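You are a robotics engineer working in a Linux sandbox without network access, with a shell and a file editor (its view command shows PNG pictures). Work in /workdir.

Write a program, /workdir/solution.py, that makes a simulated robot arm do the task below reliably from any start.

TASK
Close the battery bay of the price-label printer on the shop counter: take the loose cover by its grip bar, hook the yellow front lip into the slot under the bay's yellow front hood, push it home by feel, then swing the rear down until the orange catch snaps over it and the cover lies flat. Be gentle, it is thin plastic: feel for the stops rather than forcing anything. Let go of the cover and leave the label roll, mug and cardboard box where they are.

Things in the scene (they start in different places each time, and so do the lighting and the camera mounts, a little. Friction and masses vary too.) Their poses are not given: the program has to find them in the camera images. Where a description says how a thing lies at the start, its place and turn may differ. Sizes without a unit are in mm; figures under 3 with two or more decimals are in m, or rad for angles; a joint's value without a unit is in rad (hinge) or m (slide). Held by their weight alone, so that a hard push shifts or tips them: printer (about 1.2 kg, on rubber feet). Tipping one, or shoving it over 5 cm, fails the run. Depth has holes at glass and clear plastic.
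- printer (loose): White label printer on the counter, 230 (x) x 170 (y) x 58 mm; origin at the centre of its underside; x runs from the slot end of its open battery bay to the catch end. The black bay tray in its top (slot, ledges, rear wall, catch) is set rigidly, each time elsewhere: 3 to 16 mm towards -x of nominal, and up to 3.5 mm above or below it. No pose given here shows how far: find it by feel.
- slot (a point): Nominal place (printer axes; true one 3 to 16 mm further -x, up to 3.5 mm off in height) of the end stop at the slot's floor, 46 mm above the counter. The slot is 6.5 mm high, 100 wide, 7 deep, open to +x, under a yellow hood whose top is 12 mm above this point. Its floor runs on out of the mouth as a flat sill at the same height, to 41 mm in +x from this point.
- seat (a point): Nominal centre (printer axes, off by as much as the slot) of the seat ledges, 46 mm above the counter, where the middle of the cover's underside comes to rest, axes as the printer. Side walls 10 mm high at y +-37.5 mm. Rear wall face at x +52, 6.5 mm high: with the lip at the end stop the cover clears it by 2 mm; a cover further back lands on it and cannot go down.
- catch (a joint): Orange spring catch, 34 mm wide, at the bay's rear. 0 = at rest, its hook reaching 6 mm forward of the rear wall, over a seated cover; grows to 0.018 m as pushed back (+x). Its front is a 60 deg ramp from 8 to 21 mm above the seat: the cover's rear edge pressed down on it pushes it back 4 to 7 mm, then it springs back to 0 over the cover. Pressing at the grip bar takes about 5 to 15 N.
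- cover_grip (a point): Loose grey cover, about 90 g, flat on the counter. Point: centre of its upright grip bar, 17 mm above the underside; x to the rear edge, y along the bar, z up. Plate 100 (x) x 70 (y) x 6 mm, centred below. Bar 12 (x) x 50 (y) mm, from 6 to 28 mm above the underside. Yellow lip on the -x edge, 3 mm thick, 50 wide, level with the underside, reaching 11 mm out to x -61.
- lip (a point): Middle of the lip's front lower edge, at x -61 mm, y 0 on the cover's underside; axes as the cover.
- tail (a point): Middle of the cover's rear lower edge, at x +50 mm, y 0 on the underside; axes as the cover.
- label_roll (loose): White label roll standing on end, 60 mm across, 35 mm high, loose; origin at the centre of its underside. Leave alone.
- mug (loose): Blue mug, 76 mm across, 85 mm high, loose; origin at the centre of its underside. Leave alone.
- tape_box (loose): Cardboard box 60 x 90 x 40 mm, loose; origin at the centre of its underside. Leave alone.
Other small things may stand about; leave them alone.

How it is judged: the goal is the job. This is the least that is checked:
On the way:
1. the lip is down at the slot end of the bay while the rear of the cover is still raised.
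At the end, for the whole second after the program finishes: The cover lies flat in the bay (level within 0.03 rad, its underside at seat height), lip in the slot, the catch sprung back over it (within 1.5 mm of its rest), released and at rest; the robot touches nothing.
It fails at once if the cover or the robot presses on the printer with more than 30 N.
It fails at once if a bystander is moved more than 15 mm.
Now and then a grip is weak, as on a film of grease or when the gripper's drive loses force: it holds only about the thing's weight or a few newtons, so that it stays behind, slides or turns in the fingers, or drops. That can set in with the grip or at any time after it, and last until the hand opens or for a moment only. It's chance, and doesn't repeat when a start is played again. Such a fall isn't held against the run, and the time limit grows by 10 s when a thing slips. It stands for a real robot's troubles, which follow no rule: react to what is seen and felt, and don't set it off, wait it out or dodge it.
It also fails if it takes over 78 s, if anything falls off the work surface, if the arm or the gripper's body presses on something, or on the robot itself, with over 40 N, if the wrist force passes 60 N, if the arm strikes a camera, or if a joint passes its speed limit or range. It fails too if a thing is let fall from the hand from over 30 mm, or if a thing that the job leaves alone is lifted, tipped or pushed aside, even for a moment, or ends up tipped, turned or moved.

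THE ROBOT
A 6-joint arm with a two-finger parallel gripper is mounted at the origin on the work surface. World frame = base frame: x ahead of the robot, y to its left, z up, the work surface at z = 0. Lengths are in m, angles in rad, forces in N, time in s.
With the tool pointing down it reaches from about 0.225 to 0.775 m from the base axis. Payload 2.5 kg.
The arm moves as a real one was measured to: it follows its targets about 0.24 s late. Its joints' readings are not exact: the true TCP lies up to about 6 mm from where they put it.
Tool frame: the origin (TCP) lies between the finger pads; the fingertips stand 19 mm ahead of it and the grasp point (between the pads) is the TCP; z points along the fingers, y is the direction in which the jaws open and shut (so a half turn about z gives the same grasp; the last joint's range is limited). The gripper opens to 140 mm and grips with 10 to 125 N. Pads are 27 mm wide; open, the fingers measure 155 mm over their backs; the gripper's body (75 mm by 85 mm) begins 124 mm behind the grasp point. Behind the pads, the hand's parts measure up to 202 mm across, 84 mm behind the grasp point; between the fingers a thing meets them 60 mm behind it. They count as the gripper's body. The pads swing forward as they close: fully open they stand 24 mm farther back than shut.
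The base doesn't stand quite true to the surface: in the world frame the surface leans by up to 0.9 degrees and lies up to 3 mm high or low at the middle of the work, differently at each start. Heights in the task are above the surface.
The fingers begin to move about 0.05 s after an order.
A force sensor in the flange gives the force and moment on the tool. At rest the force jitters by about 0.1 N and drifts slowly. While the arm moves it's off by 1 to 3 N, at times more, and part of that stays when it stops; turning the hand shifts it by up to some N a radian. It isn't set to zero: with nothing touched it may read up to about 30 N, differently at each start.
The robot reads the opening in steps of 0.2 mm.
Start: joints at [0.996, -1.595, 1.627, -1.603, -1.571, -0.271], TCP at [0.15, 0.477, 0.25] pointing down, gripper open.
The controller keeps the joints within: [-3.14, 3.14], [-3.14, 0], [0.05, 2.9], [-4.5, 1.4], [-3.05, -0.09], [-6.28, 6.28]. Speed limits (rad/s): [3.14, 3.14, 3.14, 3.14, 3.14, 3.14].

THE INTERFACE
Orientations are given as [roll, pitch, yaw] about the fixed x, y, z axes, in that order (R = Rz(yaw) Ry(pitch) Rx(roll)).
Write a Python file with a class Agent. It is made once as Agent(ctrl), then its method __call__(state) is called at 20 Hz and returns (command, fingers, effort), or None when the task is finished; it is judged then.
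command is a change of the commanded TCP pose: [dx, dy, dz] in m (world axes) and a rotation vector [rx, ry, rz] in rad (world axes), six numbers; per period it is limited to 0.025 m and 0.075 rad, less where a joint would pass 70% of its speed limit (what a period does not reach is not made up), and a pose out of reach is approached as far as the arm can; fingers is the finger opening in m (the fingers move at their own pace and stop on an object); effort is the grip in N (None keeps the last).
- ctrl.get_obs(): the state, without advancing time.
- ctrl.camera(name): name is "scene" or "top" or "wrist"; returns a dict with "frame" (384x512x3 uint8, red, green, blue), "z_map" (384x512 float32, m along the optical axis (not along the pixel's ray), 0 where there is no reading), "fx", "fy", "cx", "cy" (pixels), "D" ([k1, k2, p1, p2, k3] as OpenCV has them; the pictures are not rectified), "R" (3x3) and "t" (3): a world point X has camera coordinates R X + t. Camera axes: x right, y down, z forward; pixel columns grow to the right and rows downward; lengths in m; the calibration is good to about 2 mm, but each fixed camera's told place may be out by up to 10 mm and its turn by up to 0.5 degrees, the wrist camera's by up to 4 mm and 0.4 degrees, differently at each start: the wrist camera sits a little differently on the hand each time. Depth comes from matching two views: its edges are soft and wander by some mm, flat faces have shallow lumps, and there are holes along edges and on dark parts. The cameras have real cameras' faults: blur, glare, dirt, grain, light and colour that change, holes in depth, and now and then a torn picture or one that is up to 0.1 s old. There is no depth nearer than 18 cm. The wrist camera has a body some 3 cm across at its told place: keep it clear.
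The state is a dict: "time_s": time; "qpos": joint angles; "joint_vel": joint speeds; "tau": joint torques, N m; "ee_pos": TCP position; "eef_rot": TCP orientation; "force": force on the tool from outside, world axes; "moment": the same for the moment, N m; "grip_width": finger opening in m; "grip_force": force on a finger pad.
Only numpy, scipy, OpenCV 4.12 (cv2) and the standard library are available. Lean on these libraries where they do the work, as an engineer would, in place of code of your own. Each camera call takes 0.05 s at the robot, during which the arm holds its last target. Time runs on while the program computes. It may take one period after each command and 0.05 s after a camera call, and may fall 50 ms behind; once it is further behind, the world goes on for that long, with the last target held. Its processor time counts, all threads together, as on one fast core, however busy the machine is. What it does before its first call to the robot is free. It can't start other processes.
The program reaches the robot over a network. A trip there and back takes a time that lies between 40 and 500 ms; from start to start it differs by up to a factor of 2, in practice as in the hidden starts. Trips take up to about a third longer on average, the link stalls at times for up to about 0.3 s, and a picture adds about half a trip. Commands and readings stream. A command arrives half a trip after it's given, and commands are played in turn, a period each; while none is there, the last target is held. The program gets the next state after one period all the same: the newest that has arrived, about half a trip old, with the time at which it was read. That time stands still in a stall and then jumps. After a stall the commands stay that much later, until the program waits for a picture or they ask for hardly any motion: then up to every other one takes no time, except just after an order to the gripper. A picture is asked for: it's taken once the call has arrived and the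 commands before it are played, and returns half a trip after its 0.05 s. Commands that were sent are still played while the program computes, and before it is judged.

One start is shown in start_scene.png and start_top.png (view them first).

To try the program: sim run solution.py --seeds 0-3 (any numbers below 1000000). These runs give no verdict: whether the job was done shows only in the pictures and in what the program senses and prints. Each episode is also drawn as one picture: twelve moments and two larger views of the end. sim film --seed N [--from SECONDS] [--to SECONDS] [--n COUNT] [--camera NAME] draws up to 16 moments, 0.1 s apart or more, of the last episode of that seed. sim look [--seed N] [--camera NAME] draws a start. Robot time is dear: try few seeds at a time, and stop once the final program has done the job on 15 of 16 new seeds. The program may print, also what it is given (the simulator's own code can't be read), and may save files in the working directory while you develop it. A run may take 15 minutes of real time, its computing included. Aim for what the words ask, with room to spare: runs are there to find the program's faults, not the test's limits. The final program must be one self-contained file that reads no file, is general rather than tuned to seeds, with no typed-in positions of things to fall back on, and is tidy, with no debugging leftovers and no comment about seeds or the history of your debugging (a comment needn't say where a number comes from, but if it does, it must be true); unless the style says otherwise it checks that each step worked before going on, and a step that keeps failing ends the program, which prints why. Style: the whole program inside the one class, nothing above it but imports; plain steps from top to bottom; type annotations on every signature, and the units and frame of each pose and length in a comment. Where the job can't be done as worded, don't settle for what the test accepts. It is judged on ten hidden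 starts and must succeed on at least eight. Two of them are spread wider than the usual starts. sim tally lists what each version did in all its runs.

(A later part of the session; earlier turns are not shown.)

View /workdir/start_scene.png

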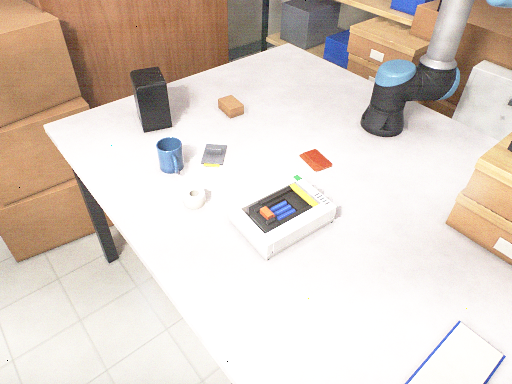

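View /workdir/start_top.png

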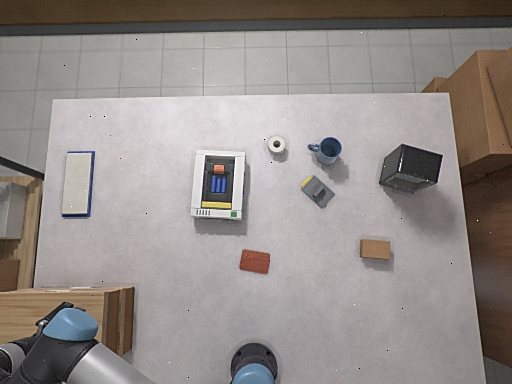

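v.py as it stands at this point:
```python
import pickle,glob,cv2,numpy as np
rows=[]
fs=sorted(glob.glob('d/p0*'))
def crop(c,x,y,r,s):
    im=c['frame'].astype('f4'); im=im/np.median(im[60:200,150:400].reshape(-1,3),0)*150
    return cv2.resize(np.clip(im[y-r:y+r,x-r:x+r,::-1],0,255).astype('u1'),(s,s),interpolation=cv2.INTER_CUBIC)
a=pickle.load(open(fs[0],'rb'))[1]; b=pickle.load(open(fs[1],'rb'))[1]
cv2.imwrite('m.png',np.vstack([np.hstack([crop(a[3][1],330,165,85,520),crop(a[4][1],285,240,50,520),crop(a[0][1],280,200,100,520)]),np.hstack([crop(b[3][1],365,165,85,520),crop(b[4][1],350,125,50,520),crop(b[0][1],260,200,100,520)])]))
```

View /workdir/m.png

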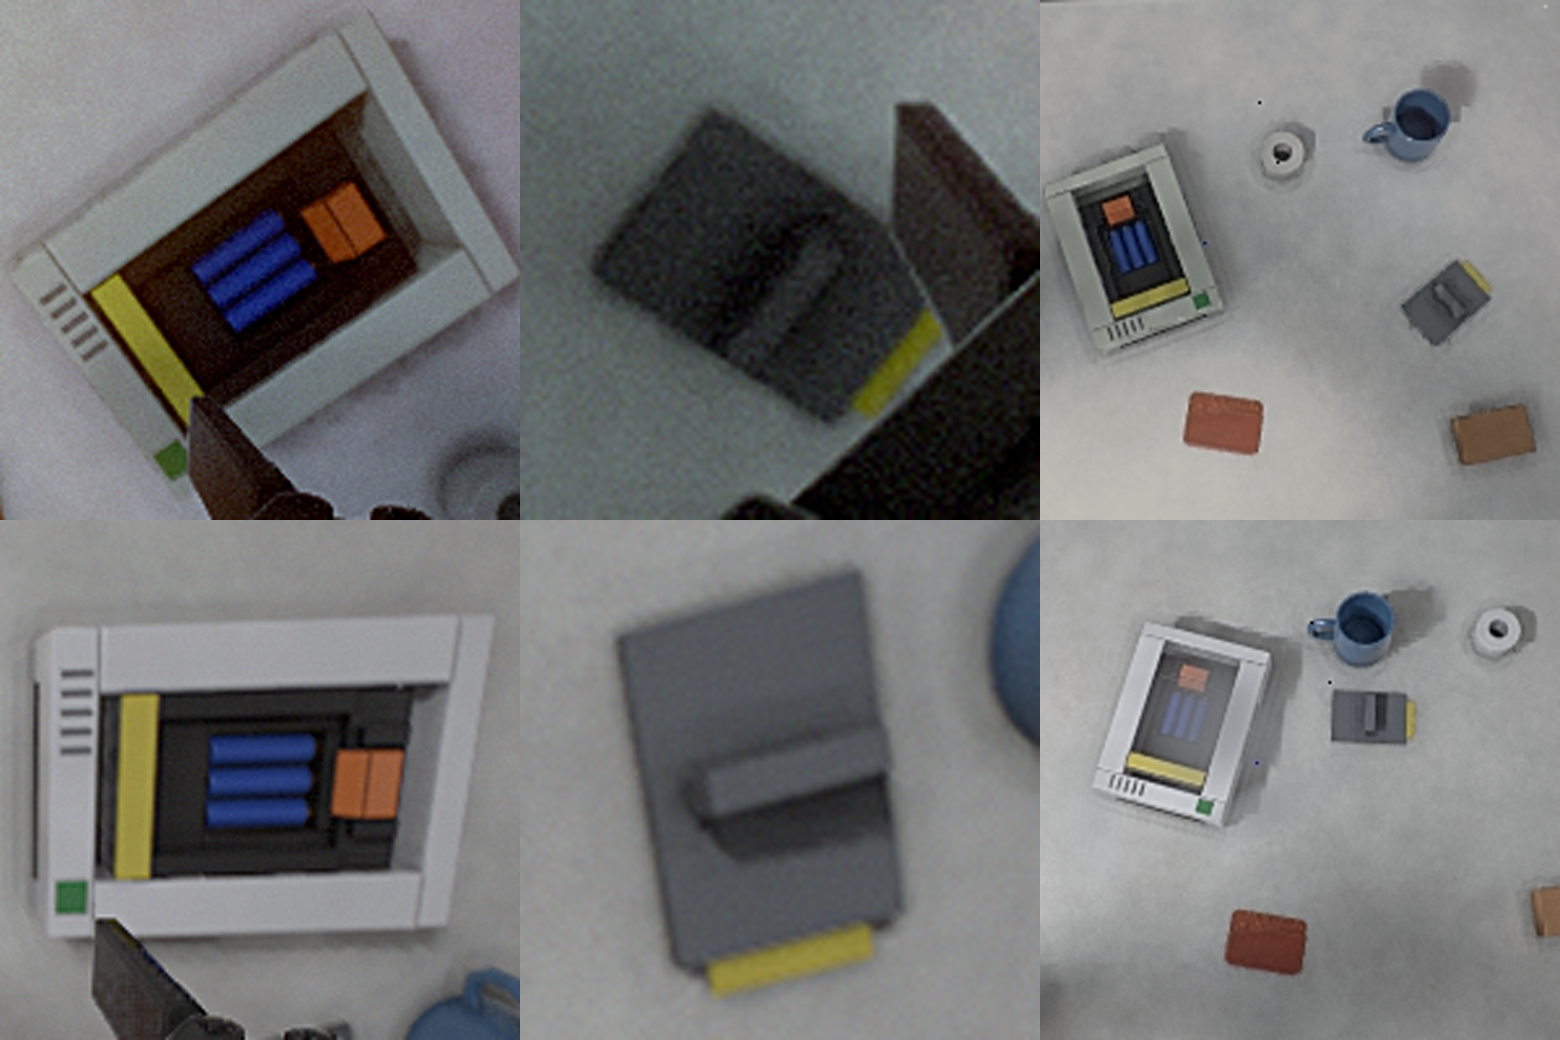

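```bash
cd /workdir; cat > v.py <<'E'
import pickle,glob,cv2,numpy as np
fs=sorted(glob.glob('d/p0*'))
def pts(c):
    K=np.array([[c['fx'],0,c['cx']],[0,c['fy'],c['cy']],[0,0,1]]);u,v=np.meshgrid(np.arange(512),np.arange(384))
    r=cv2.undistortPoints(np.dstack([u,v]).astype('f4').reshape(-1,1,2),K,np.array(c['D'])).reshape(384,512,2)
    return (np.dstack([r,np.ones((384,512))])*c['z_map'][...,None]-c['t'])@c['R']
def crop(c,x,y,r,s,hi):
    P=pts(c);h=P[...,2]; print(np.percentile(h[y-r:y+r,x-r:x+r],[5,15,30,50,70]))
    im=cv2.applyColorMap(np.clip((h+.01)/hi*255,0,255).astype('u1'),cv2.COLORMAP_TURBO); im[c['z_map']==0]=0
    f=cv2.GaussianBlur(c['frame'].astype('f4'),(0,0),.8); f=f/np.median(f[100:200,150:400].reshape(-1,3),0)
    ye=(np.minimum(f[...,0],f[...,1])-f[...,2]-.5*abs(f[...,0]-f[...,1]))/(f.max(2)+.15)
    ye=cv2.applyColorMap(np.clip(ye*400,0,255).astype('u1'),cv2.COLORMAP_TURBO)
    return np.vstack([cv2.resize(i[y-r:y+r,x-r:x+r],(s,s),interpolation=cv2.INTER_NEAREST) for i in (im,ye)])
a=pickle.load(open(fs[0],'rb'))[1]; b=pickle.load(open(fs[1],'rb'))[1]
S=400
cv2.imwrite('m.png',np.vstack([np.hstack([crop(a[3][1],330,165,85,S,.09),crop(a[4][1],285,240,50,S,.05),crop(a[0][1],280,200,100,S,.08)]),np.hstack([crop(b[3][1],365,165,85,S,.09),crop(b[4][1],350,125,50,S,.05),crop(b[0][1],260,200,100,S,.08)])]))
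E
python3 v.py
```

View /workdir/m.png

```text
[0.0018623  0.00287262 0.00414081 0.03547865 0.06060854]
[0.0039596  0.00476164 0.00579387 0.00746035 0.01313462]
[-0.02080757 -0.01690597 -0.01326618 -0.00885371 -0.00124243]
[0.00709936 0.00789719 0.00887233 0.05196369 0.06608589]
[0.00407844 0.00465375 0.00518004 0.00589085 0.01026772]
[-0.0044269  -0.00130706  0.00154743  0.00457713  0.00827121]
```

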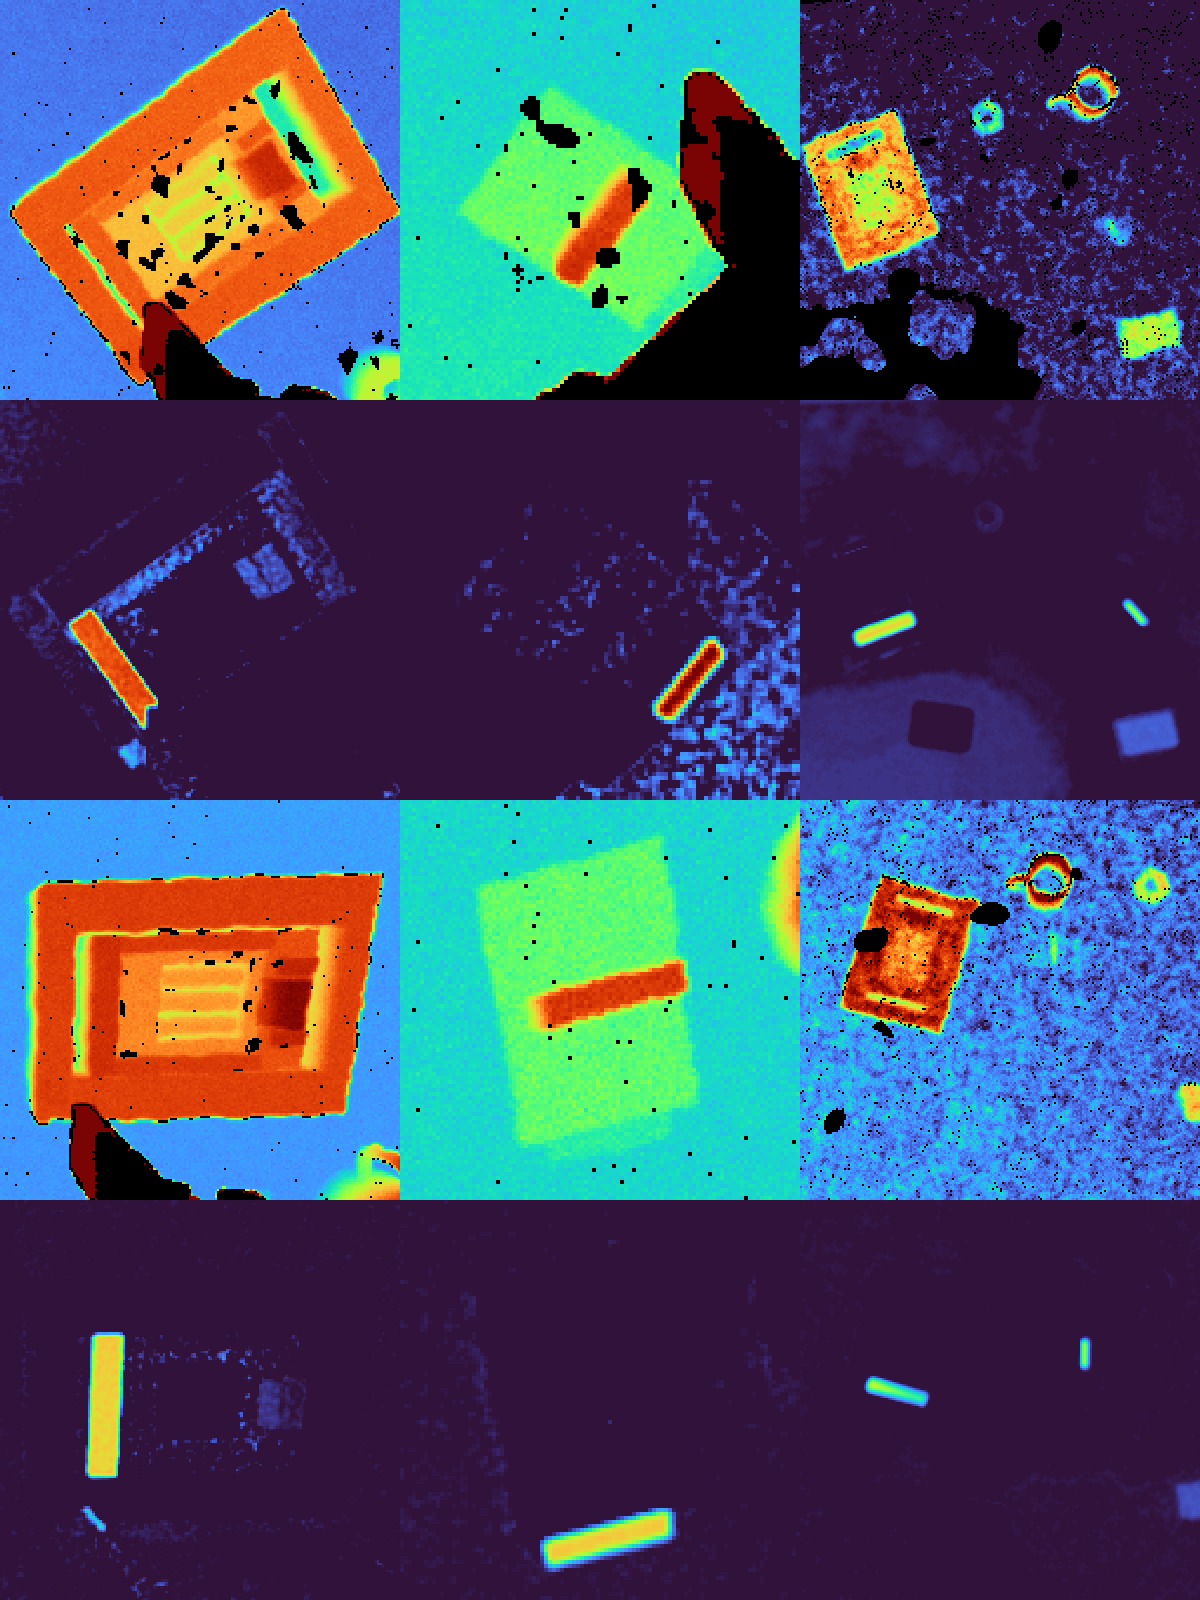

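```bash
cd /workdir; cat > solution.py <<'E'
from collections.abc import Generator
from types import SimpleNamespace
from typing import Any

import cv2
import numpy as np
from scipy import ndimage
from scipy.spatial.transform import Rotation


class Agent:
    Steps = Generator[tuple, None, Any]
    DT = 0.05
    TOOL_IN_HAND = np.array([[0.0, 1, 0], [1, 0, 0], [0, 0, -1]])
    LIP_IN_HAND = np.array([-0.061, 0.0, -0.0255])
    TILT = 0.26
    TRAVEL_Z = 0.13
    OPEN = 0.040
    GRIP = 50.0

    def __init__(self, ctrl: Any) -> None:
        self.ctrl = ctrl
        self.state: dict = {}
        self.forces: list = []
        self.fingers = self.OPEN
        self.steps = self.job()

    def __call__(self, state: dict) -> tuple | None:
        if not self.state or state["time_s"] > self.state["time_s"]:
            self.forces.append(np.array(state["force"]))
        self.state = state
        try:
            return next(self.steps, None)
        except RuntimeError as why:
            print("Stopped:", why)
            return None

    def job(self) -> Steps:
        self.target = self.hand()
        self.yaw = self.angles(self.target)[2]
        bay, cover = self.survey()
        print('rough', bay[:3, 3], self.angles(bay), cover[:3, 3], self.angles(cover))
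        view = self.above(cover) @ self.pose([0, -0.03, 0])
        yield from self.move(view, via=np.r_[view[:2, 3], self.target[2, 3]])
        yield from self.settle(0.003)
        cover = self.find_cover(self.picture("wrist"))
        print('cover', cover[:3, 3], self.angles(cover))
        # pick
        grasp = cover @ self.pose([0, 0, 0.025])
        start = grasp @ self.pose([0, 0, 0.012])
        yield from self.move(start, via=np.r_[start[:2, 3], self.TRAVEL_Z - 0.03])
        yield from self.settle()
        touched = yield from self.feel(-cover[:3, 2], 0.028, 0.006, 4.0)
        print('touch', touched, (self.target - grasp)[:3, 3], self.state['time_s'])
        yield from self.move(self.target @ self.pose([0, 0, 0.0005]))
        self.fingers = 0.0
        yield from self.wait(1.2)
        print('grip', self.state['grip_width'], self.state['grip_force'])
        yield from self.move(self.above(self.target))
        yield from self.move(self.above(bay @ self.pose([0.105, 0, 0])))
        yield from self.settle()
        pic = self.picture("wrist")
        held = self.find_held(pic)
        bay = self.find_bay(pic, bay)
        print('held', held, 'bay', bay[:3, 3], self.angles(bay), self.state['time_s'])
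        # hand frame with the lip at the end stop
        bay = bay @ self.pose(self.LIP_IN_HAND - held)
        at = lambda x, z, tilt: bay @ self.pose([x, 0, z], [0, -tilt, 0]) @ self.pose(-self.LIP_IN_HAND)
        yield from self.move(at(0.015, 0.005, self.TILT))
        yield from self.settle()
        self.picture("wrist")
        yield from self.wait(0.3)
        ok = yield from self.feel(-bay[:3, 2], 0.012, 0.003, 2.5)
        lip = lambda: self.local(bay, self.world(self.target, self.LIP_IN_HAND))
        print('sill', ok, lip(), self.state['time_s'])
        yield from self.move(at(0.015, lip()[2] + 0.0005, self.TILT))
        yield from self.wait(1.0)
        ok = yield from self.feel(-bay[:3, 0], 0.022, 0.004, 3.0)
        print('stop', ok, lip(), self.state['time_s'])
        yield from self.wait(1.0)
        self.picture("wrist")
        x, _, z = lip()
        zero = np.mean(self.forces[-5:], 0)
        for tilt in np.linspace(self.TILT, 0, 120):
            yield self.step(at(x, z - 0.0005, tilt))
            if np.linalg.norm(self.forces[-1] - zero) > 20:
                print('abort', tilt)
                break
        yield from self.wait(1.0)
        self.picture("wrist")
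        ok = yield from self.feel(-bay[:3, 2], 0.004, 0.002, 6.0)
        print('seat', ok, lip(), self.state['time_s'])
        self.fingers = self.OPEN
        yield from self.wait(0.8)
        yield from self.move(self.above(self.target) @ self.pose([0, -0.04, 0]), via=self.above(self.target)[:3, 3])
        yield from self.settle(0.003)
        cover = self.find_cover(self.picture("wrist"))
        print('end', self.local(bay, cover[:3, 3]), self.angles(cover))

    # ---- motion
    def hand(self) -> np.ndarray:
        pose = self.pose(self.state["ee_pos"], self.state["eef_rot"])
        pose[:3, :3] = pose[:3, :3] @ self.TOOL_IN_HAND.T
        return pose

    def above(self, pose: np.ndarray) -> np.ndarray:
        return self.pose([pose[0, 3], pose[1, 3], self.TRAVEL_Z], [0, 0, self.angles(pose)[2]])

    def step(self, pose: np.ndarray) -> tuple:
        turn = Rotation.from_matrix(pose[:3, :3] @ self.target[:3, :3].T).as_rotvec()
        command = np.r_[pose[:3, 3] - self.target[:3, 3], turn]
        self.target = pose
        self.yaw += (self.angles(pose)[2] - self.yaw + np.pi) % (2 * np.pi) - np.pi
        return command, self.fingers, self.GRIP

    def wait(self, seconds: float) -> Steps:
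        for _ in range(round(seconds / self.DT)):
            yield self.step(self.target)

    def move(self, goal: np.ndarray, via: np.ndarray | None = None, speed: float = 0.3) -> Steps:
        a, c = self.target[:3, 3], goal[:3, 3]
        b = (a + c) / 2 if via is None else via
        first, last = np.r_[self.angles(self.target)[:2], self.yaw], self.angles(goal)
        nearest = self.yaw + (last[2] - self.yaw + np.pi) % (2 * np.pi) - np.pi
        if abs(nearest) < 4.0:
            last[2] = nearest
        length = np.linalg.norm(b - a) + np.linalg.norm(c - b)
        seconds = max(length / speed, 2.2 * np.sqrt(length), np.linalg.norm(last - first) / 0.95, self.DT)
        for u in np.linspace(0, 1, int(np.ceil(seconds / self.DT)) + 1)[1:]:
            s = u * u * (3 - 2 * u)
            yield self.step(self.pose((1 - s) ** 2 * a + 2 * s * (1 - s) * b + s * s * c, first + s * (last - first)))

    def settle(self, within: float = 0.0005) -> Steps:
        for _ in range(60):
            error = np.linalg.inv(self.target) @ self.hand()
            if max(np.linalg.norm(error[:3, 3]), 0.2 * np.linalg.norm(self.angles(error))) < within:
                return
            yield self.step(self.target)
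        raise RuntimeError("the arm does not reach its target")

    def feel(self, direction: np.ndarray, reach: float, speed: float, force: float) -> Steps:
        yield from self.wait(0.2)
        zero = np.mean(self.forces[-4:], 0)
        start = self.target
        for gone in np.r_[np.arange(0, reach, speed * self.DT), np.full(20, reach)]:
            yield self.step(self.pose(direction * gone) @ start)
            if ((zero - self.forces[-2:]) @ direction).min() > force:
                gone = (self.hand() - start)[:3, 3] @ direction
                yield self.step(self.pose(direction * gone) @ start)
                return True
        return False

    # ---- geometry
    @staticmethod
    def pose(position: Any, rpy: Any = (0, 0, 0)) -> np.ndarray:
        pose = np.eye(4)
        pose[:3, :3], pose[:3, 3] = Rotation.from_euler("xyz", rpy).as_matrix(), position
        return pose

    @staticmethod
    def frame(origin: np.ndarray, x: np.ndarray, z: np.ndarray) -> np.ndarray:
        y = np.cross(z, x)
        y /= np.linalg.norm(y)
        return np.vstack([np.c_[np.cross(y, z), y, z, origin], [0, 0, 0, 1]])

    @staticmethod
    def angles(pose: np.ndarray) -> np.ndarray:
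        return Rotation.from_matrix(pose[:3, :3]).as_euler("xyz")

    @staticmethod
    def world(pose: np.ndarray, points: np.ndarray) -> np.ndarray:
        return points @ pose[:3, :3].T + pose[:3, 3]

    @staticmethod
    def local(pose: np.ndarray, points: np.ndarray) -> np.ndarray:
        return (points - pose[:3, 3]) @ pose[:3, :3]

    @staticmethod
    def plane(points: np.ndarray) -> tuple[np.ndarray, np.ndarray]:
        keep = points
        for _ in range(5):
            centre = keep.mean(0)
            normal = np.linalg.eigh(np.cov(keep.T))[1][:, 0]
            off = (points - centre) @ normal
            off = np.abs(off - np.median(off))
            keep = points[off <= 2.5 * np.median(off)]
        return centre, normal * np.sign(normal[2])

    @staticmethod
    def strip(points: np.ndarray) -> tuple[np.ndarray, np.ndarray, float, float]:
        spread, axes = np.linalg.eigh(np.cov(points.T))
        return points.mean(0), axes[:, 2], np.sqrt(12 * spread[2]), np.sqrt(12 * abs(spread[1]))

    # ---- vision
    def picture(self, name: str) -> SimpleNamespace:
        shot = self.ctrl.camera(name)
        pic = SimpleNamespace(R=np.array(shot["R"]), t=np.array(shot["t"]), D=np.array(shot["D"], float))
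        pic.K = np.array([[shot["fx"], 0, shot["cx"]], [0, shot["fy"], shot["cy"]], [0, 0, 1]])
        pic.eye = -pic.R.T @ pic.t
        rgb = cv2.GaussianBlur(shot["frame"].astype(np.float32), (0, 0), 0.8)
        rgb /= np.maximum(np.median(rgb[100:200:2, 100:412:2], axis=(0, 1)), 1)
        red, green, blue = cv2.split(rgb)
        level = np.maximum(np.maximum(red, green), blue) + 0.15
        pic.grey = (red + green + blue) / 3
        pic.yellow = (np.minimum(red, green) - blue - 0.5 * np.abs(red - green)) / level
        pic.orange = (red - np.maximum(green, blue)) / level
        if name == "wrist":
            depth = shot["z_map"]
            rows, cols = np.indices(depth.shape, np.float32)
            rays = np.dstack([(cols - shot["cx"]) / shot["fx"], (rows - shot["cy"]) / shot["fy"], np.ones_like(depth)])
            pic.valid = depth > 0
            pic.points = (rays * depth[..., None]).reshape(-1, 3) @ pic.R + pic.eye
            pic.points = pic.points.reshape(rays.shape)
        return pic

    def cast(self, pic: SimpleNamespace, pixels: np.ndarray, origin: np.ndarray, normal: np.ndarray) -> np.ndarray:
        rays = cv2.undistortPoints(pixels.reshape(-1, 1, 2).astype(np.float64), pic.K, pic.D)[:, 0]
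        rays = np.c_[rays, np.ones(len(rays))] @ pic.R
        return pic.eye + rays * ((origin - pic.eye) @ normal / (rays @ normal))[:, None]

    def patch(self, pic: SimpleNamespace, image: np.ndarray, pose: np.ndarray, box: tuple, cell: float = 0.002) -> np.ndarray:
        x0, x1, y0, y1, z = box
        grid = np.c_[pose[:3, :2] * cell, self.world(pose, np.array([x0, y0, z])) - pic.eye]
        size = round((x1 - x0) / cell) + 1, round((y1 - y0) / cell) + 1
        maps = cv2.initUndistortRectifyMap(pic.K, pic.D, np.linalg.inv(pic.R @ grid), np.eye(3), size, cv2.CV_32FC1)
        return cv2.remap(image, *maps, cv2.INTER_LINEAR)

    def yellow_marks(self, pic: SimpleNamespace) -> list[np.ndarray]:
        image = cv2.morphologyEx(np.maximum(pic.yellow, 0), cv2.MORPH_TOPHAT, np.ones((31, 31)))
        mask = (image > 0.08) & (image > 0.5 * cv2.dilate(image, np.ones((9, 9))))
        labels, _ = ndimage.label(mask)
        marks = []
        for label, (rows, cols) in enumerate(ndimage.find_objects(labels), 1):
            pixels = np.argwhere(labels[rows, cols] == label)[:, ::-1] + [cols.start, rows.start]
            if len(pixels) >= 12:
                marks.append(pixels)
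        return marks

    def survey(self) -> tuple[np.ndarray, np.ndarray]:
        up = np.array([0.0, 0, 1])
        pic = self.picture("top")
        bays, covers = [], []
        for pixels in self.yellow_marks(pic):
            for side in (1, -1):
                centre, along, length, width = self.strip(self.cast(pic, pixels, 0.058 * up, up))
                if 0.07 < length < 0.13 and width < 0.035 and 0.2 < np.hypot(*centre[:2]) < 0.85:
                    bay = self.frame(centre - 0.012 * up, side * np.cross(along, up), up)
                    orange = self.patch(pic, pic.orange, bay, (0.112, 0.136, -0.012, 0.012, 0.02)).mean()
                    beside = self.patch(pic, pic.orange, bay, (0.03, 0.09, -0.04, 0.04, 0.0)).mean()
                    bays.append((orange - max(beside, 0), bay))
                centre, along, length, width = self.strip(self.cast(pic, pixels, 0.003 * up, up))
                if 0.03 < length < 0.075 and width < 0.025 and 0.2 < np.hypot(*centre[:2]) < 0.85:
                    cover = self.frame(centre, side * np.cross(along, up), up) @ self.pose([0.0555, 0, -0.003])
                    plate = np.median(self.patch(pic, pic.grey, cover, (-0.04, 0.04, -0.025, 0.025, 0.006)))
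                    around = np.percentile(self.patch(pic, pic.grey, cover, (-0.08, 0.07, -0.06, 0.06, 0.0)), 70)
                    covers.append(((1 - plate / around) * pic.yellow[pixels[:, 1], pixels[:, 0]].mean(), cover))
        print([round(b[0], 3) for b in bays], [round(b[0], 3) for b in covers])
        return max(bays, key=lambda b: b[0])[1], max(covers, key=lambda b: b[0])[1]

    def find_cover(self, pic: SimpleNamespace) -> np.ndarray | None:
        seen = pic.valid & (pic.points[..., 2] < 0.105)
        nearest = ndimage.distance_transform_edt(~seen, return_distances=False, return_indices=True)
        height = cv2.medianBlur(pic.points[..., 2][tuple(nearest)].astype(np.float32), 3)
        ridge = cv2.morphologyEx(height, cv2.MORPH_TOPHAT, cv2.getStructuringElement(cv2.MORPH_ELLIPSE, (23, 23)))
        labels, count = ndimage.label(ridge > 0.013)
        cloud = pic.points[seen]
        found = []
        for label in np.flatnonzero(np.bincount(labels[seen], minlength=2)[1:] > 80) + 1:
            bar = pic.points[(labels == label) & seen]
            centre, along, length, width = self.strip(bar)
            if not (0.035 < length < 0.065 and width < 0.024):
                continue
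            up = np.array([0.0, 0, 1])
            cover = self.frame(centre, np.cross(along, up), up)
            x, y, z = self.local(cover, cloud).T
            plate = cloud[(abs(x) > 0.018) & (abs(x) < 0.042) & (abs(y) < 0.026)]
            if len(plate) < 200:
                continue
            origin, normal = self.plane(plate)
            rise = (bar - origin) @ normal
            top = bar[rise > np.percentile(rise, 80) - 0.003]
            centre, along, length, width = self.strip(top)
            centre -= normal * ((centre - origin) @ normal + 0.006)
            flat = np.mean(abs((plate - origin) @ normal) < 0.002)
            print('  bar', length, width, np.percentile(rise, 80), flat)
            if abs(np.percentile(rise, 80) - 0.022) > 0.005 or flat < 0.6:
                continue
            for side in (1, -1):
                cover = self.frame(centre, side * np.cross(along, normal), normal)
                found.append((np.percentile(self.patch(pic, pic.yellow, cover, (-0.068, -0.048, -0.02, 0.02, 0.003)), 75), cover))
        return max(found, key=lambda b: b[0])[1] if found else None

    def yellow_face(self, pic: SimpleNamespace, pose: np.ndarray, box: tuple) -> np.ndarray:
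        cell = 0.00025
        image = self.patch(pic, pic.yellow, pose, box, cell)
        _, mask = cv2.threshold(np.clip(image * 255, 0, 255).astype(np.uint8), 0, 1, cv2.THRESH_OTSU)
        _, labels, stats, _ = cv2.connectedComponentsWithStats(mask)
        rows, cols = np.nonzero(labels == 1 + stats[1:, cv2.CC_STAT_AREA].argmax())
        return self.world(pose, np.c_[box[0] + cols * cell, box[2] + rows * cell, np.full(len(rows), box[4])])

    def find_held(self, pic: SimpleNamespace) -> np.ndarray:
        hand = self.target
        cloud = self.local(hand, pic.points[pic.valid])
        x, y, z = cloud.T
        plate = cloud[(abs(x) > 0.02) & (abs(x) < 0.045) & (abs(y) < 0.026) & (abs(z + 0.02) < 0.018)]
        origin, normal = self.plane(plate)
        level = origin[2] + origin[:2] @ normal[:2] / normal[2]
        lip = self.yellow_face(pic, hand, (-0.072, -0.04, -0.045, 0.045, level - 0.0045))
        centre, along, length, width = self.strip(self.local(hand, lip))
        print('  held', len(plate), normal, level, centre, along, length, width)
        return centre + [-width / 2, 0, -0.0015]

    def find_bay(self, pic: SimpleNamespace, bay: np.ndarray) -> np.ndarray:
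        cloud = pic.points[pic.valid]
        for _ in range(2):
            x, y, z = self.local(bay, cloud).T
            rim = (abs(y) > 0.056) & (abs(y) < 0.078) & (x > -0.03) & (x < 0.15) & (abs(z - 0.012) < 0.015)
            origin, normal = self.plane(cloud[rim])
            near = (abs(x) < 0.035) & (abs(y) < 0.07) & (abs(z - 0.012) < 0.015)
            hood = cloud[near & (pic.yellow[pic.valid] > 0.6 * np.percentile(pic.yellow[pic.valid][near], 95))]
            top = hood.mean(0)
            top += normal * np.median((hood - top) @ normal)
            bay = self.frame(top, bay[:3, 0], normal)
            centre, along, length, width = self.strip(self.yellow_face(pic, bay, (-0.02, 0.02, -0.065, 0.065, 0.0)))
            x_axis = np.cross(along, normal)
            bay = self.frame(centre, x_axis * np.sign(x_axis @ bay[:3, 0]), normal) @ self.pose([width / 2 - 0.007, 0, -0.012])
        print('  hood', length, width, (top - origin) @ normal)
        return bay
E
cat > devtail.py <<'E'


import pickle as _pk, time as _tm
np.set_printoptions(precision=4, suppress=True, linewidth=200)
_Base = Agent
class _Ctrl:
    def __init__(s, c): s.c = c; s.pics = []; s.a = None
    def get_obs(s): return s.c.get_obs()
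    def camera(s, n):
        r = s.c.camera(n); s.pics.append((n, r, s.a.target.copy(), s.a.state['time_s'])); return r
class Agent(_Base):
    def __init__(s, c):
        s._c = _Ctrl(c); s._c.a = s; s._log = []
        super().__init__(s._c)
    def __call__(s, st):
        try:
            r = super().__call__(st)
        except Exception:
            import traceback; print(traceback.format_exc()); r = None
        s._log.append((dict(st), s.target.copy(), s.fingers))
        if r is None:
            f = f'd/r_{int(_tm.time()*10)%10000000}.pkl'; print(f)
            _pk.dump((s._log, s._c.pics), open(f, 'wb'))
        return r
E
cat > off.py <<'E'
import pickle,glob,sys,time,numpy as np,cv2
from solution import Agent
np.set_printoptions(precision=4,suppress=True,linewidth=200)
class C:
    def camera(s,n): return s.c
def ag():
    c=C(); a=Agent(c); return a,c
if __name__=='__main__':
  for f in sorted(glob.glob('d/p0*')):
    log,pics=pickle.load(open(f,'rb')); a,c=ag()
    c.c=pics[0][1]; t=time.process_time(); b,cv=a.survey(); print(time.process_time()-t,b[:3,3],a.angles(b),cv[:3,3],a.angles(cv))
    c.c=pics[3][1]; t=time.process_time(); b=a.find_bay(a.picture('wrist'),b); print(time.process_time()-t,b[:3,3],a.angles(b))
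    c.c=pics[4][1]; t=time.process_time(); b=a.find_cover(a.picture('wrist')); print(time.process_time()-t,b[:3,3],a.angles(b))
    c.c=pics[2][1]; p=a.picture('wrist'); print('stack',np.median(p.points[20:150,150:280,2]))
E
python3 off.py
```

```text
[np.float32(0.337), np.float32(0.013)] [np.float32(0.109), np.float32(0.004), np.float32(-0.001), np.float32(0.008)]
0.1566321960000001 [0.4925 0.0926 0.046 ] [0.     0.     0.3181] [ 0.4741 -0.2947 -0.    ] [0.     0.     2.2528]
  hood 0.09154581316941969 0.020634570551721045 -0.001132313964983525
1.2318314230000003 [0.4995 0.0861 0.0497] [-0.0053  0.0096  0.3217]
  bar 0.04556658422454323 0.010967815155313714 0.02212465265705538 0.976878612716763
0.4629686300000002 [ 0.4829 -0.3109  0.0056] [0.0197 0.004  2.2429]
stack 0.23849529204702186
[np.float32(0.001), np.float32(0.192)] [np.float32(0.098), np.float32(-0.0)]
0.02745293199999921 [0.564  0.1158 0.046 ] [ 0.      0.     -0.3111] [ 0.636  -0.1483 -0.    ] [0.    0.    1.501]
  hood 0.10017343906545323 0.021569510561138917 0.0023922079035246764
0.5101903609999994 [0.5595 0.1116 0.0571] [ 0.0036 -0.0006 -0.2721]
  bar 0.049023618881890066 0.009477478236418682 0.022350081383914852 0.9917582417582418
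1.0477807879999999 [ 0.6308 -0.1499  0.0053] [0.0057 0.0004 1.5141]
stack 0.24333045348732774
```

```bash
cd /workdir; cat > v.py <<'E'
from off import *
for f in sorted(glob.glob('d/p0*')):
    log,pics=pickle.load(open(f,'rb')); a,c=ag()
    c.c=pics[2][1]; p=a.picture('wrist'); P=p.points[:200][p.valid[:200]]; Q=P[P[:,2]>.1]; print(np.percentile(Q,[1,50,99],axis=0))
    P=p.points[200:300][p.valid[200:300]]; Q=P[P[:,2]>.1]; print(np.percentile(Q,[1,50,99],axis=0))
    c.c=pics[5][1]; p=a.picture('wrist'); st=pics[5][2]; a.state=st; L=a.local(a.hand(),p.points[p.valid]); L=L[(L[:,2]>-.04)&(L[:,2]<.05)&(abs(L[:,0])<.05)&(abs(L[:,1])<.05)]; print('fingers',np.percentile(L,[1,25,50,75,99],axis=0))
E
python3 v.py; OPENBLAS_NUM_THREADS=1 python3 off.py
```

```text
[[0.0565 0.4773 0.2359]
 [0.1569 0.599  0.2385]
 [0.2579 0.698  0.2405]]
[[0.0558 0.4021 0.2224]
 [0.1341 0.4541 0.2384]
 [0.2591 0.5142 0.2844]]
fingers [[-0.0432 -0.0387 -0.0321]
 [-0.0192 -0.005   0.0017]
 [-0.0179  0.0053  0.0159]
 [ 0.0121  0.0113  0.0284]
 [ 0.0409  0.0122  0.0404]]
[[0.0571 0.4781 0.2404]
 [0.1578 0.5972 0.2432]
 [0.2583 0.6936 0.2453]]
[[0.0583 0.3978 0.2273]
 [0.1373 0.4533 0.2414]
 [0.259  0.5147 0.2848]]
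fingers [[-0.0389 -0.0363 -0.0303]
 [-0.0151 -0.0024  0.0026]
 [-0.0138  0.0064  0.0168]
 [ 0.0192  0.011   0.0286]
 [ 0.0344  0.0118  0.0399]]
[np.float32(0.337), np.float32(0.013)] [np.float32(0.109), np.float32(0.004), np.float32(-0.001), np.float32(0.008)]
0.04658275199999995 [0.4925 0.0926 0.046 ] [0.     0.     0.3181] [ 0.4741 -0.2947 -0.    ] [0.     0.     2.2528]
  hood 0.09154581316941969 0.020634570551721045 -0.001132313964983525
1.051326175 [0.4995 0.0861 0.0497] [-0.0053  0.0096  0.3217]
  bar 0.04556658422454323 0.010967815155313714 0.02212465265705538 0.976878612716763
0.06526161899999994 [ 0.4829 -0.3109  0.0056] [0.0197 0.004  2.2429]
stack 0.23849529204702186
[np.float32(0.001), np.float32(0.192)] [np.float32(0.098), np.float32(-0.0)]
0.026096469000000067 [0.564  0.1158 0.046 ] [ 0.      0.     -0.3111] [ 0.636  -0.1483 -0.    ] [0.    0.    1.501]
  hood 0.10017343906545323 0.021569510561138917 0.0023922079035246764
0.500754044 [0.5595 0.1116 0.0571] [ 0.0036 -0.0006 -0.2721]
  bar 0.049023618881890066 0.009477478236418682 0.022350081383914852 0.9917582417582418
0.13597602700000033 [ 0.6308 -0.1499  0.0053] [0.0057 0.0004 1.5141]
stack 0.24333045348732774
```

```bash
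cd /workdir; python3 - <<'E'
import re
s=open('solution.py').read()
s=s.replace("self.fingers = self.OPEN\n        self.steps","self.fingers = 0.14\n        cv2.setNumThreads(1)\n        self.steps")
s=s.replace("""        yield from self.move(view, via=np.r_[view[:2, 3], self.target[2, 3]])
""","""        yield from self.move(view, via=np.r_[(view + self.target)[:2, 3] / 2, 0.42], speed=0.45)
        self.fingers = self.OPEN
""")
s=s.replace("""        return points @ pose[:3, :3].T + pose[:3, 3]""","""        return cv2.transform(points.reshape(-1, 1, 3), pose[:3]).reshape(points.shape)""")
s=s.replace("""    @staticmethod
    def local(pose: np.ndarray, points: np.ndarray) -> np.ndarray:
        return (points - pose[:3, 3]) @ pose[:3, :3]""","""    def local(self, pose: np.ndarray, points: np.ndarray) -> np.ndarray:
        return self.world(np.linalg.inv(pose), points)""")
s=s.replace("""            pic.points = (rays * depth[..., None]).reshape(-1, 3) @ pic.R + pic.eye
            pic.points = pic.points.reshape(rays.shape)
""","""            pic.points = self.world(np.c_[pic.R.T, pic.eye], rays * depth[..., None])
""")
open('solution.py','w').write(s)
E
python3 off.py; python3 -m cProfile -s tottime off.py | grep -A12 tottime
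```

```text
[np.float32(0.337), np.float32(0.013)] [np.float32(0.109), np.float32(0.004), np.float32(-0.001), np.float32(0.008)]
0.04825920299999997 [0.4925 0.0926 0.046 ] [0.     0.     0.3181] [ 0.4741 -0.2947 -0.    ] [0.     0.     2.2528]
  hood 0.09154854201364121 0.020635261127274904 -0.0011323465087182739
0.08128563 [0.4995 0.0861 0.0497] [-0.0053  0.0096  0.3216]
  bar 0.045566587882869145 0.010967814351884604 0.02212464697723724 0.976878612716763
0.09045046199999995 [ 0.4829 -0.3109  0.0056] [0.0197 0.004  2.2429]
stack 0.23849532
[np.float32(0.001), np.float32(0.192)] [np.float32(0.098), np.float32(-0.0)]
0.03436009699999998 [0.564  0.1158 0.046 ] [ 0.      0.     -0.3111] [ 0.636  -0.1483 -0.    ] [0.    0.    1.501]
  hood 0.10017486122331151 0.021568878996322753 0.0023921848491719835
0.07541514399999993 [0.5595 0.1116 0.0571] [ 0.0036 -0.0006 -0.2721]
  bar 0.04902362300352 0.009477479281629364 0.022350073743891738 0.9917582417582418
0.09554228300000012 [ 0.6308 -0.1499  0.0053] [0.0057 0.0004 1.5141]
stack 0.24333045
   ncalls  tottime  percall  cumtime  percall filename:lineno(function)
       44    0.092    0.002    0.092    0.002 {transform}
        8    0.086    0.011    0.256    0.032 solution.py:196(picture)
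    67/64    0.063    0.001    0.069    0.001 {built-in method _imp.create_dynamic}
      380    0.063    0.000    0.063    0.000 {built-in method marshal.loads}
        6    0.032    0.005    0.032    0.005 _shape_base_impl.py:676(dstack)
        4    0.028    0.007    0.028    0.007 {morphologyEx}
        2    0.025    0.012    0.095    0.047 solution.py:260(find_cover)
        2    0.024    0.012    0.024    0.012 {built-in method scipy.ndimage._nd_image.euclidean_feature_transform}
    67/49    0.021    0.000    0.061    0.001 {built-in method _imp.exec_dynamic}
        2    0.020    0.010    0.073    0.037 solution.py:313(find_bay)
      239    0.019    0.000    0.020    0.000 {built-in method builtins.eval}
        8    0.019    0.002    0.019    0.002 {split}
```

```bash
cd /workdir; cat > go.sh <<'E'
cat solution.py devtail.py > dev.py; sim run dev.py --seeds $1
E
sh go.sh 0-1
```

```text
seed 0: ran (7.17 s, 0.09 s of it while the program computed)
  peaks (forces smoothed over 0.04 s; joint_speed as a share of its limit): {'wrist_N': 1.55, 'joint_speed': 0.69}
  printed:
    [np.float32(0.001), np.float32(0.192)] [np.float32(0.098), np.float32(-0.0)]
    rough [0.564  0.1158 0.046 ] [ 0.      0.     -0.3111] [ 0.636  -0.1483 -0.    ] [0.    0.    1.501]
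    Stopped: the arm does not reach its target
    d/r_2153159.pkl
seed 1: ran (7.5 s, 0.11 s of it while the program computed)
  peaks (forces smoothed over 0.04 s; joint_speed as a share of its limit): {'wrist_N': 1.13, 'joint_speed': 0.7}
  printed:
    [np.float32(0.337), np.float32(0.013)] [np.float32(0.109), np.float32(0.004), np.float32(-0.001), np.float32(0.008)]
    rough [0.4925 0.0926 0.046 ] [0.     0.     0.3181] [ 0.4741 -0.2947 -0.    ] [0.     0.     2.2528]
    Stopped: the arm does not reach its target
    d/r_2153184.pkl
seed 0 drawn, picture: /workdir/pics/film_4_0.png
seed 1 drawn, picture: /workdir/pics/film_4_1.png
2 run
```

```bash
cd /workdir; python3 - <<'E'
s=open('solution.py').read()
s=s.replace("""        seconds = max(length / speed, 2.2 * np.sqrt(length), np.linalg.norm(last - first) / 0.95, self.DT)
""","""        turn = np.linalg.norm(last - first)
        sweep = abs(np.arctan2(c[1], c[0]) - np.arctan2(a[1], a[0]))
        seconds = max(length / speed, 2.2 * np.sqrt(length), turn / 0.95, np.sqrt(2 * turn), (turn + sweep) / 1.25, self.DT)
""").replace("speed=0.45","speed=0.35")
open('solution.py','w').write(s)
E
sh go.sh 0-1
```

```text
seed 0: ran (39.95 s)
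  peaks (forces smoothed over 0.04 s; joint_speed as a share of its limit): {'wrist_N': 29.82, 'joint_speed': 0.61}
  printed:
    [np.float32(0.001), np.float32(0.192)] [np.float32(0.098), np.float32(-0.0)]
    rough [0.564  0.1158 0.046 ] [ 0.      0.     -0.3111] [ 0.636  -0.1483 -0.    ] [0.    0.    1.501]
      bar 0.04855192120714452 0.010608266416389426 0.02259601442487372 0.9862637362637363
      bar 0.050997214042223814 0.020723685997120076 0.03522648618132609 0.9909706546275395
    cover [ 0.6345 -0.149   0.0066] [-0.0114  0.0068  1.5317]
    touch True [ 0.     -0.     -0.0023] 8.95
    grip 0.00946 52.581339252715225
      held 1790 [-0.0011 -0.0099  0.9999] -0.017952169779967803 [-0.0557 -0.0003 -0.0225] [ 0.001 -1.     0.   ] 0.0490710298061018 0.01149004016300929
      hood 0.0989281077123795 0.021527492716989016 0.0023095304697005607
    held [-0.0615 -0.0003 -0.024 ] bay [0.5593 0.1098 0.0576] [ 0.0024 -0.0012 -0.2689] 13.7
    sill True [ 0.015   0.     -0.0001] 19.1083
    stop True [-0.0028  0.      0.0004] 25.7167
    seat True [-0.0028  0.     -0.0003] 36.0
      bar 0.04862792802178801 0.010361286062844678 0.022566964708227357 0.9947472094550229
    end [0.0591 0.0001 0.001 ] [ 0.0035  0.001  -0.2714]
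    d/r_2154471.pkl
seed 1: ran (38.16 s, 0.21 s of it while the program computed)
  peaks (forces smoothed over 0.04 s; joint_speed as a share of its limit): {'wrist_N': 30.33, 'joint_speed': 0.67}
  printed:
    [np.float32(0.337), np.float32(0.013)] [np.float32(0.109), np.float32(0.004), np.float32(-0.001), np.float32(0.008)]
    rough [0.4925 0.0926 0.046 ] [0.     0.     0.3181] [ 0.4741 -0.2947 -0.    ] [0.     0.     2.2528]
      bar 0.05043764290426116 0.009743537655362232 0.02222562617998208 0.9901639344262295
    cover [ 0.4885 -0.3119  0.0051] [0.009  0.0027 2.2246]
    touch True [-0.     -0.     -0.0019] 9.225
    grip 0.009632 57.84172043734216
      held 1442 [-0.0039 -0.0019  1.    ] -0.018471239811581674 [-0.0594  0.0003 -0.023 ] [ 0.0031 -1.      0.    ] 0.0478349929923647 0.011512158124965215
      hood 0.09220382505364619 0.020534921716762154 -0.0010862555582496184
    held [-0.0651  0.0003 -0.0245] bay [0.5003 0.0822 0.0496] [-0.0071  0.0063  0.3156] 14.0833
    sill True [0.015  0.     0.0002] 18.7667
    stop True [-0.0019 -0.      0.0007] 24.825
    seat True [-0.0019  0.     -0.0002] 34.5167
      bar 0.048755197093657596 0.010785036952699723 0.022064816972763225 0.9983484723369116
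    end [ 0.0562 -0.0005  0.0004] [-0.0059  0.0071  0.3196]
    d/r_2154477.pkl
seed 0 drawn, picture: /workdir/pics/film_6_0.png
seed 1 drawn, picture: /workdir/pics/film_6_1.png
2 run
```

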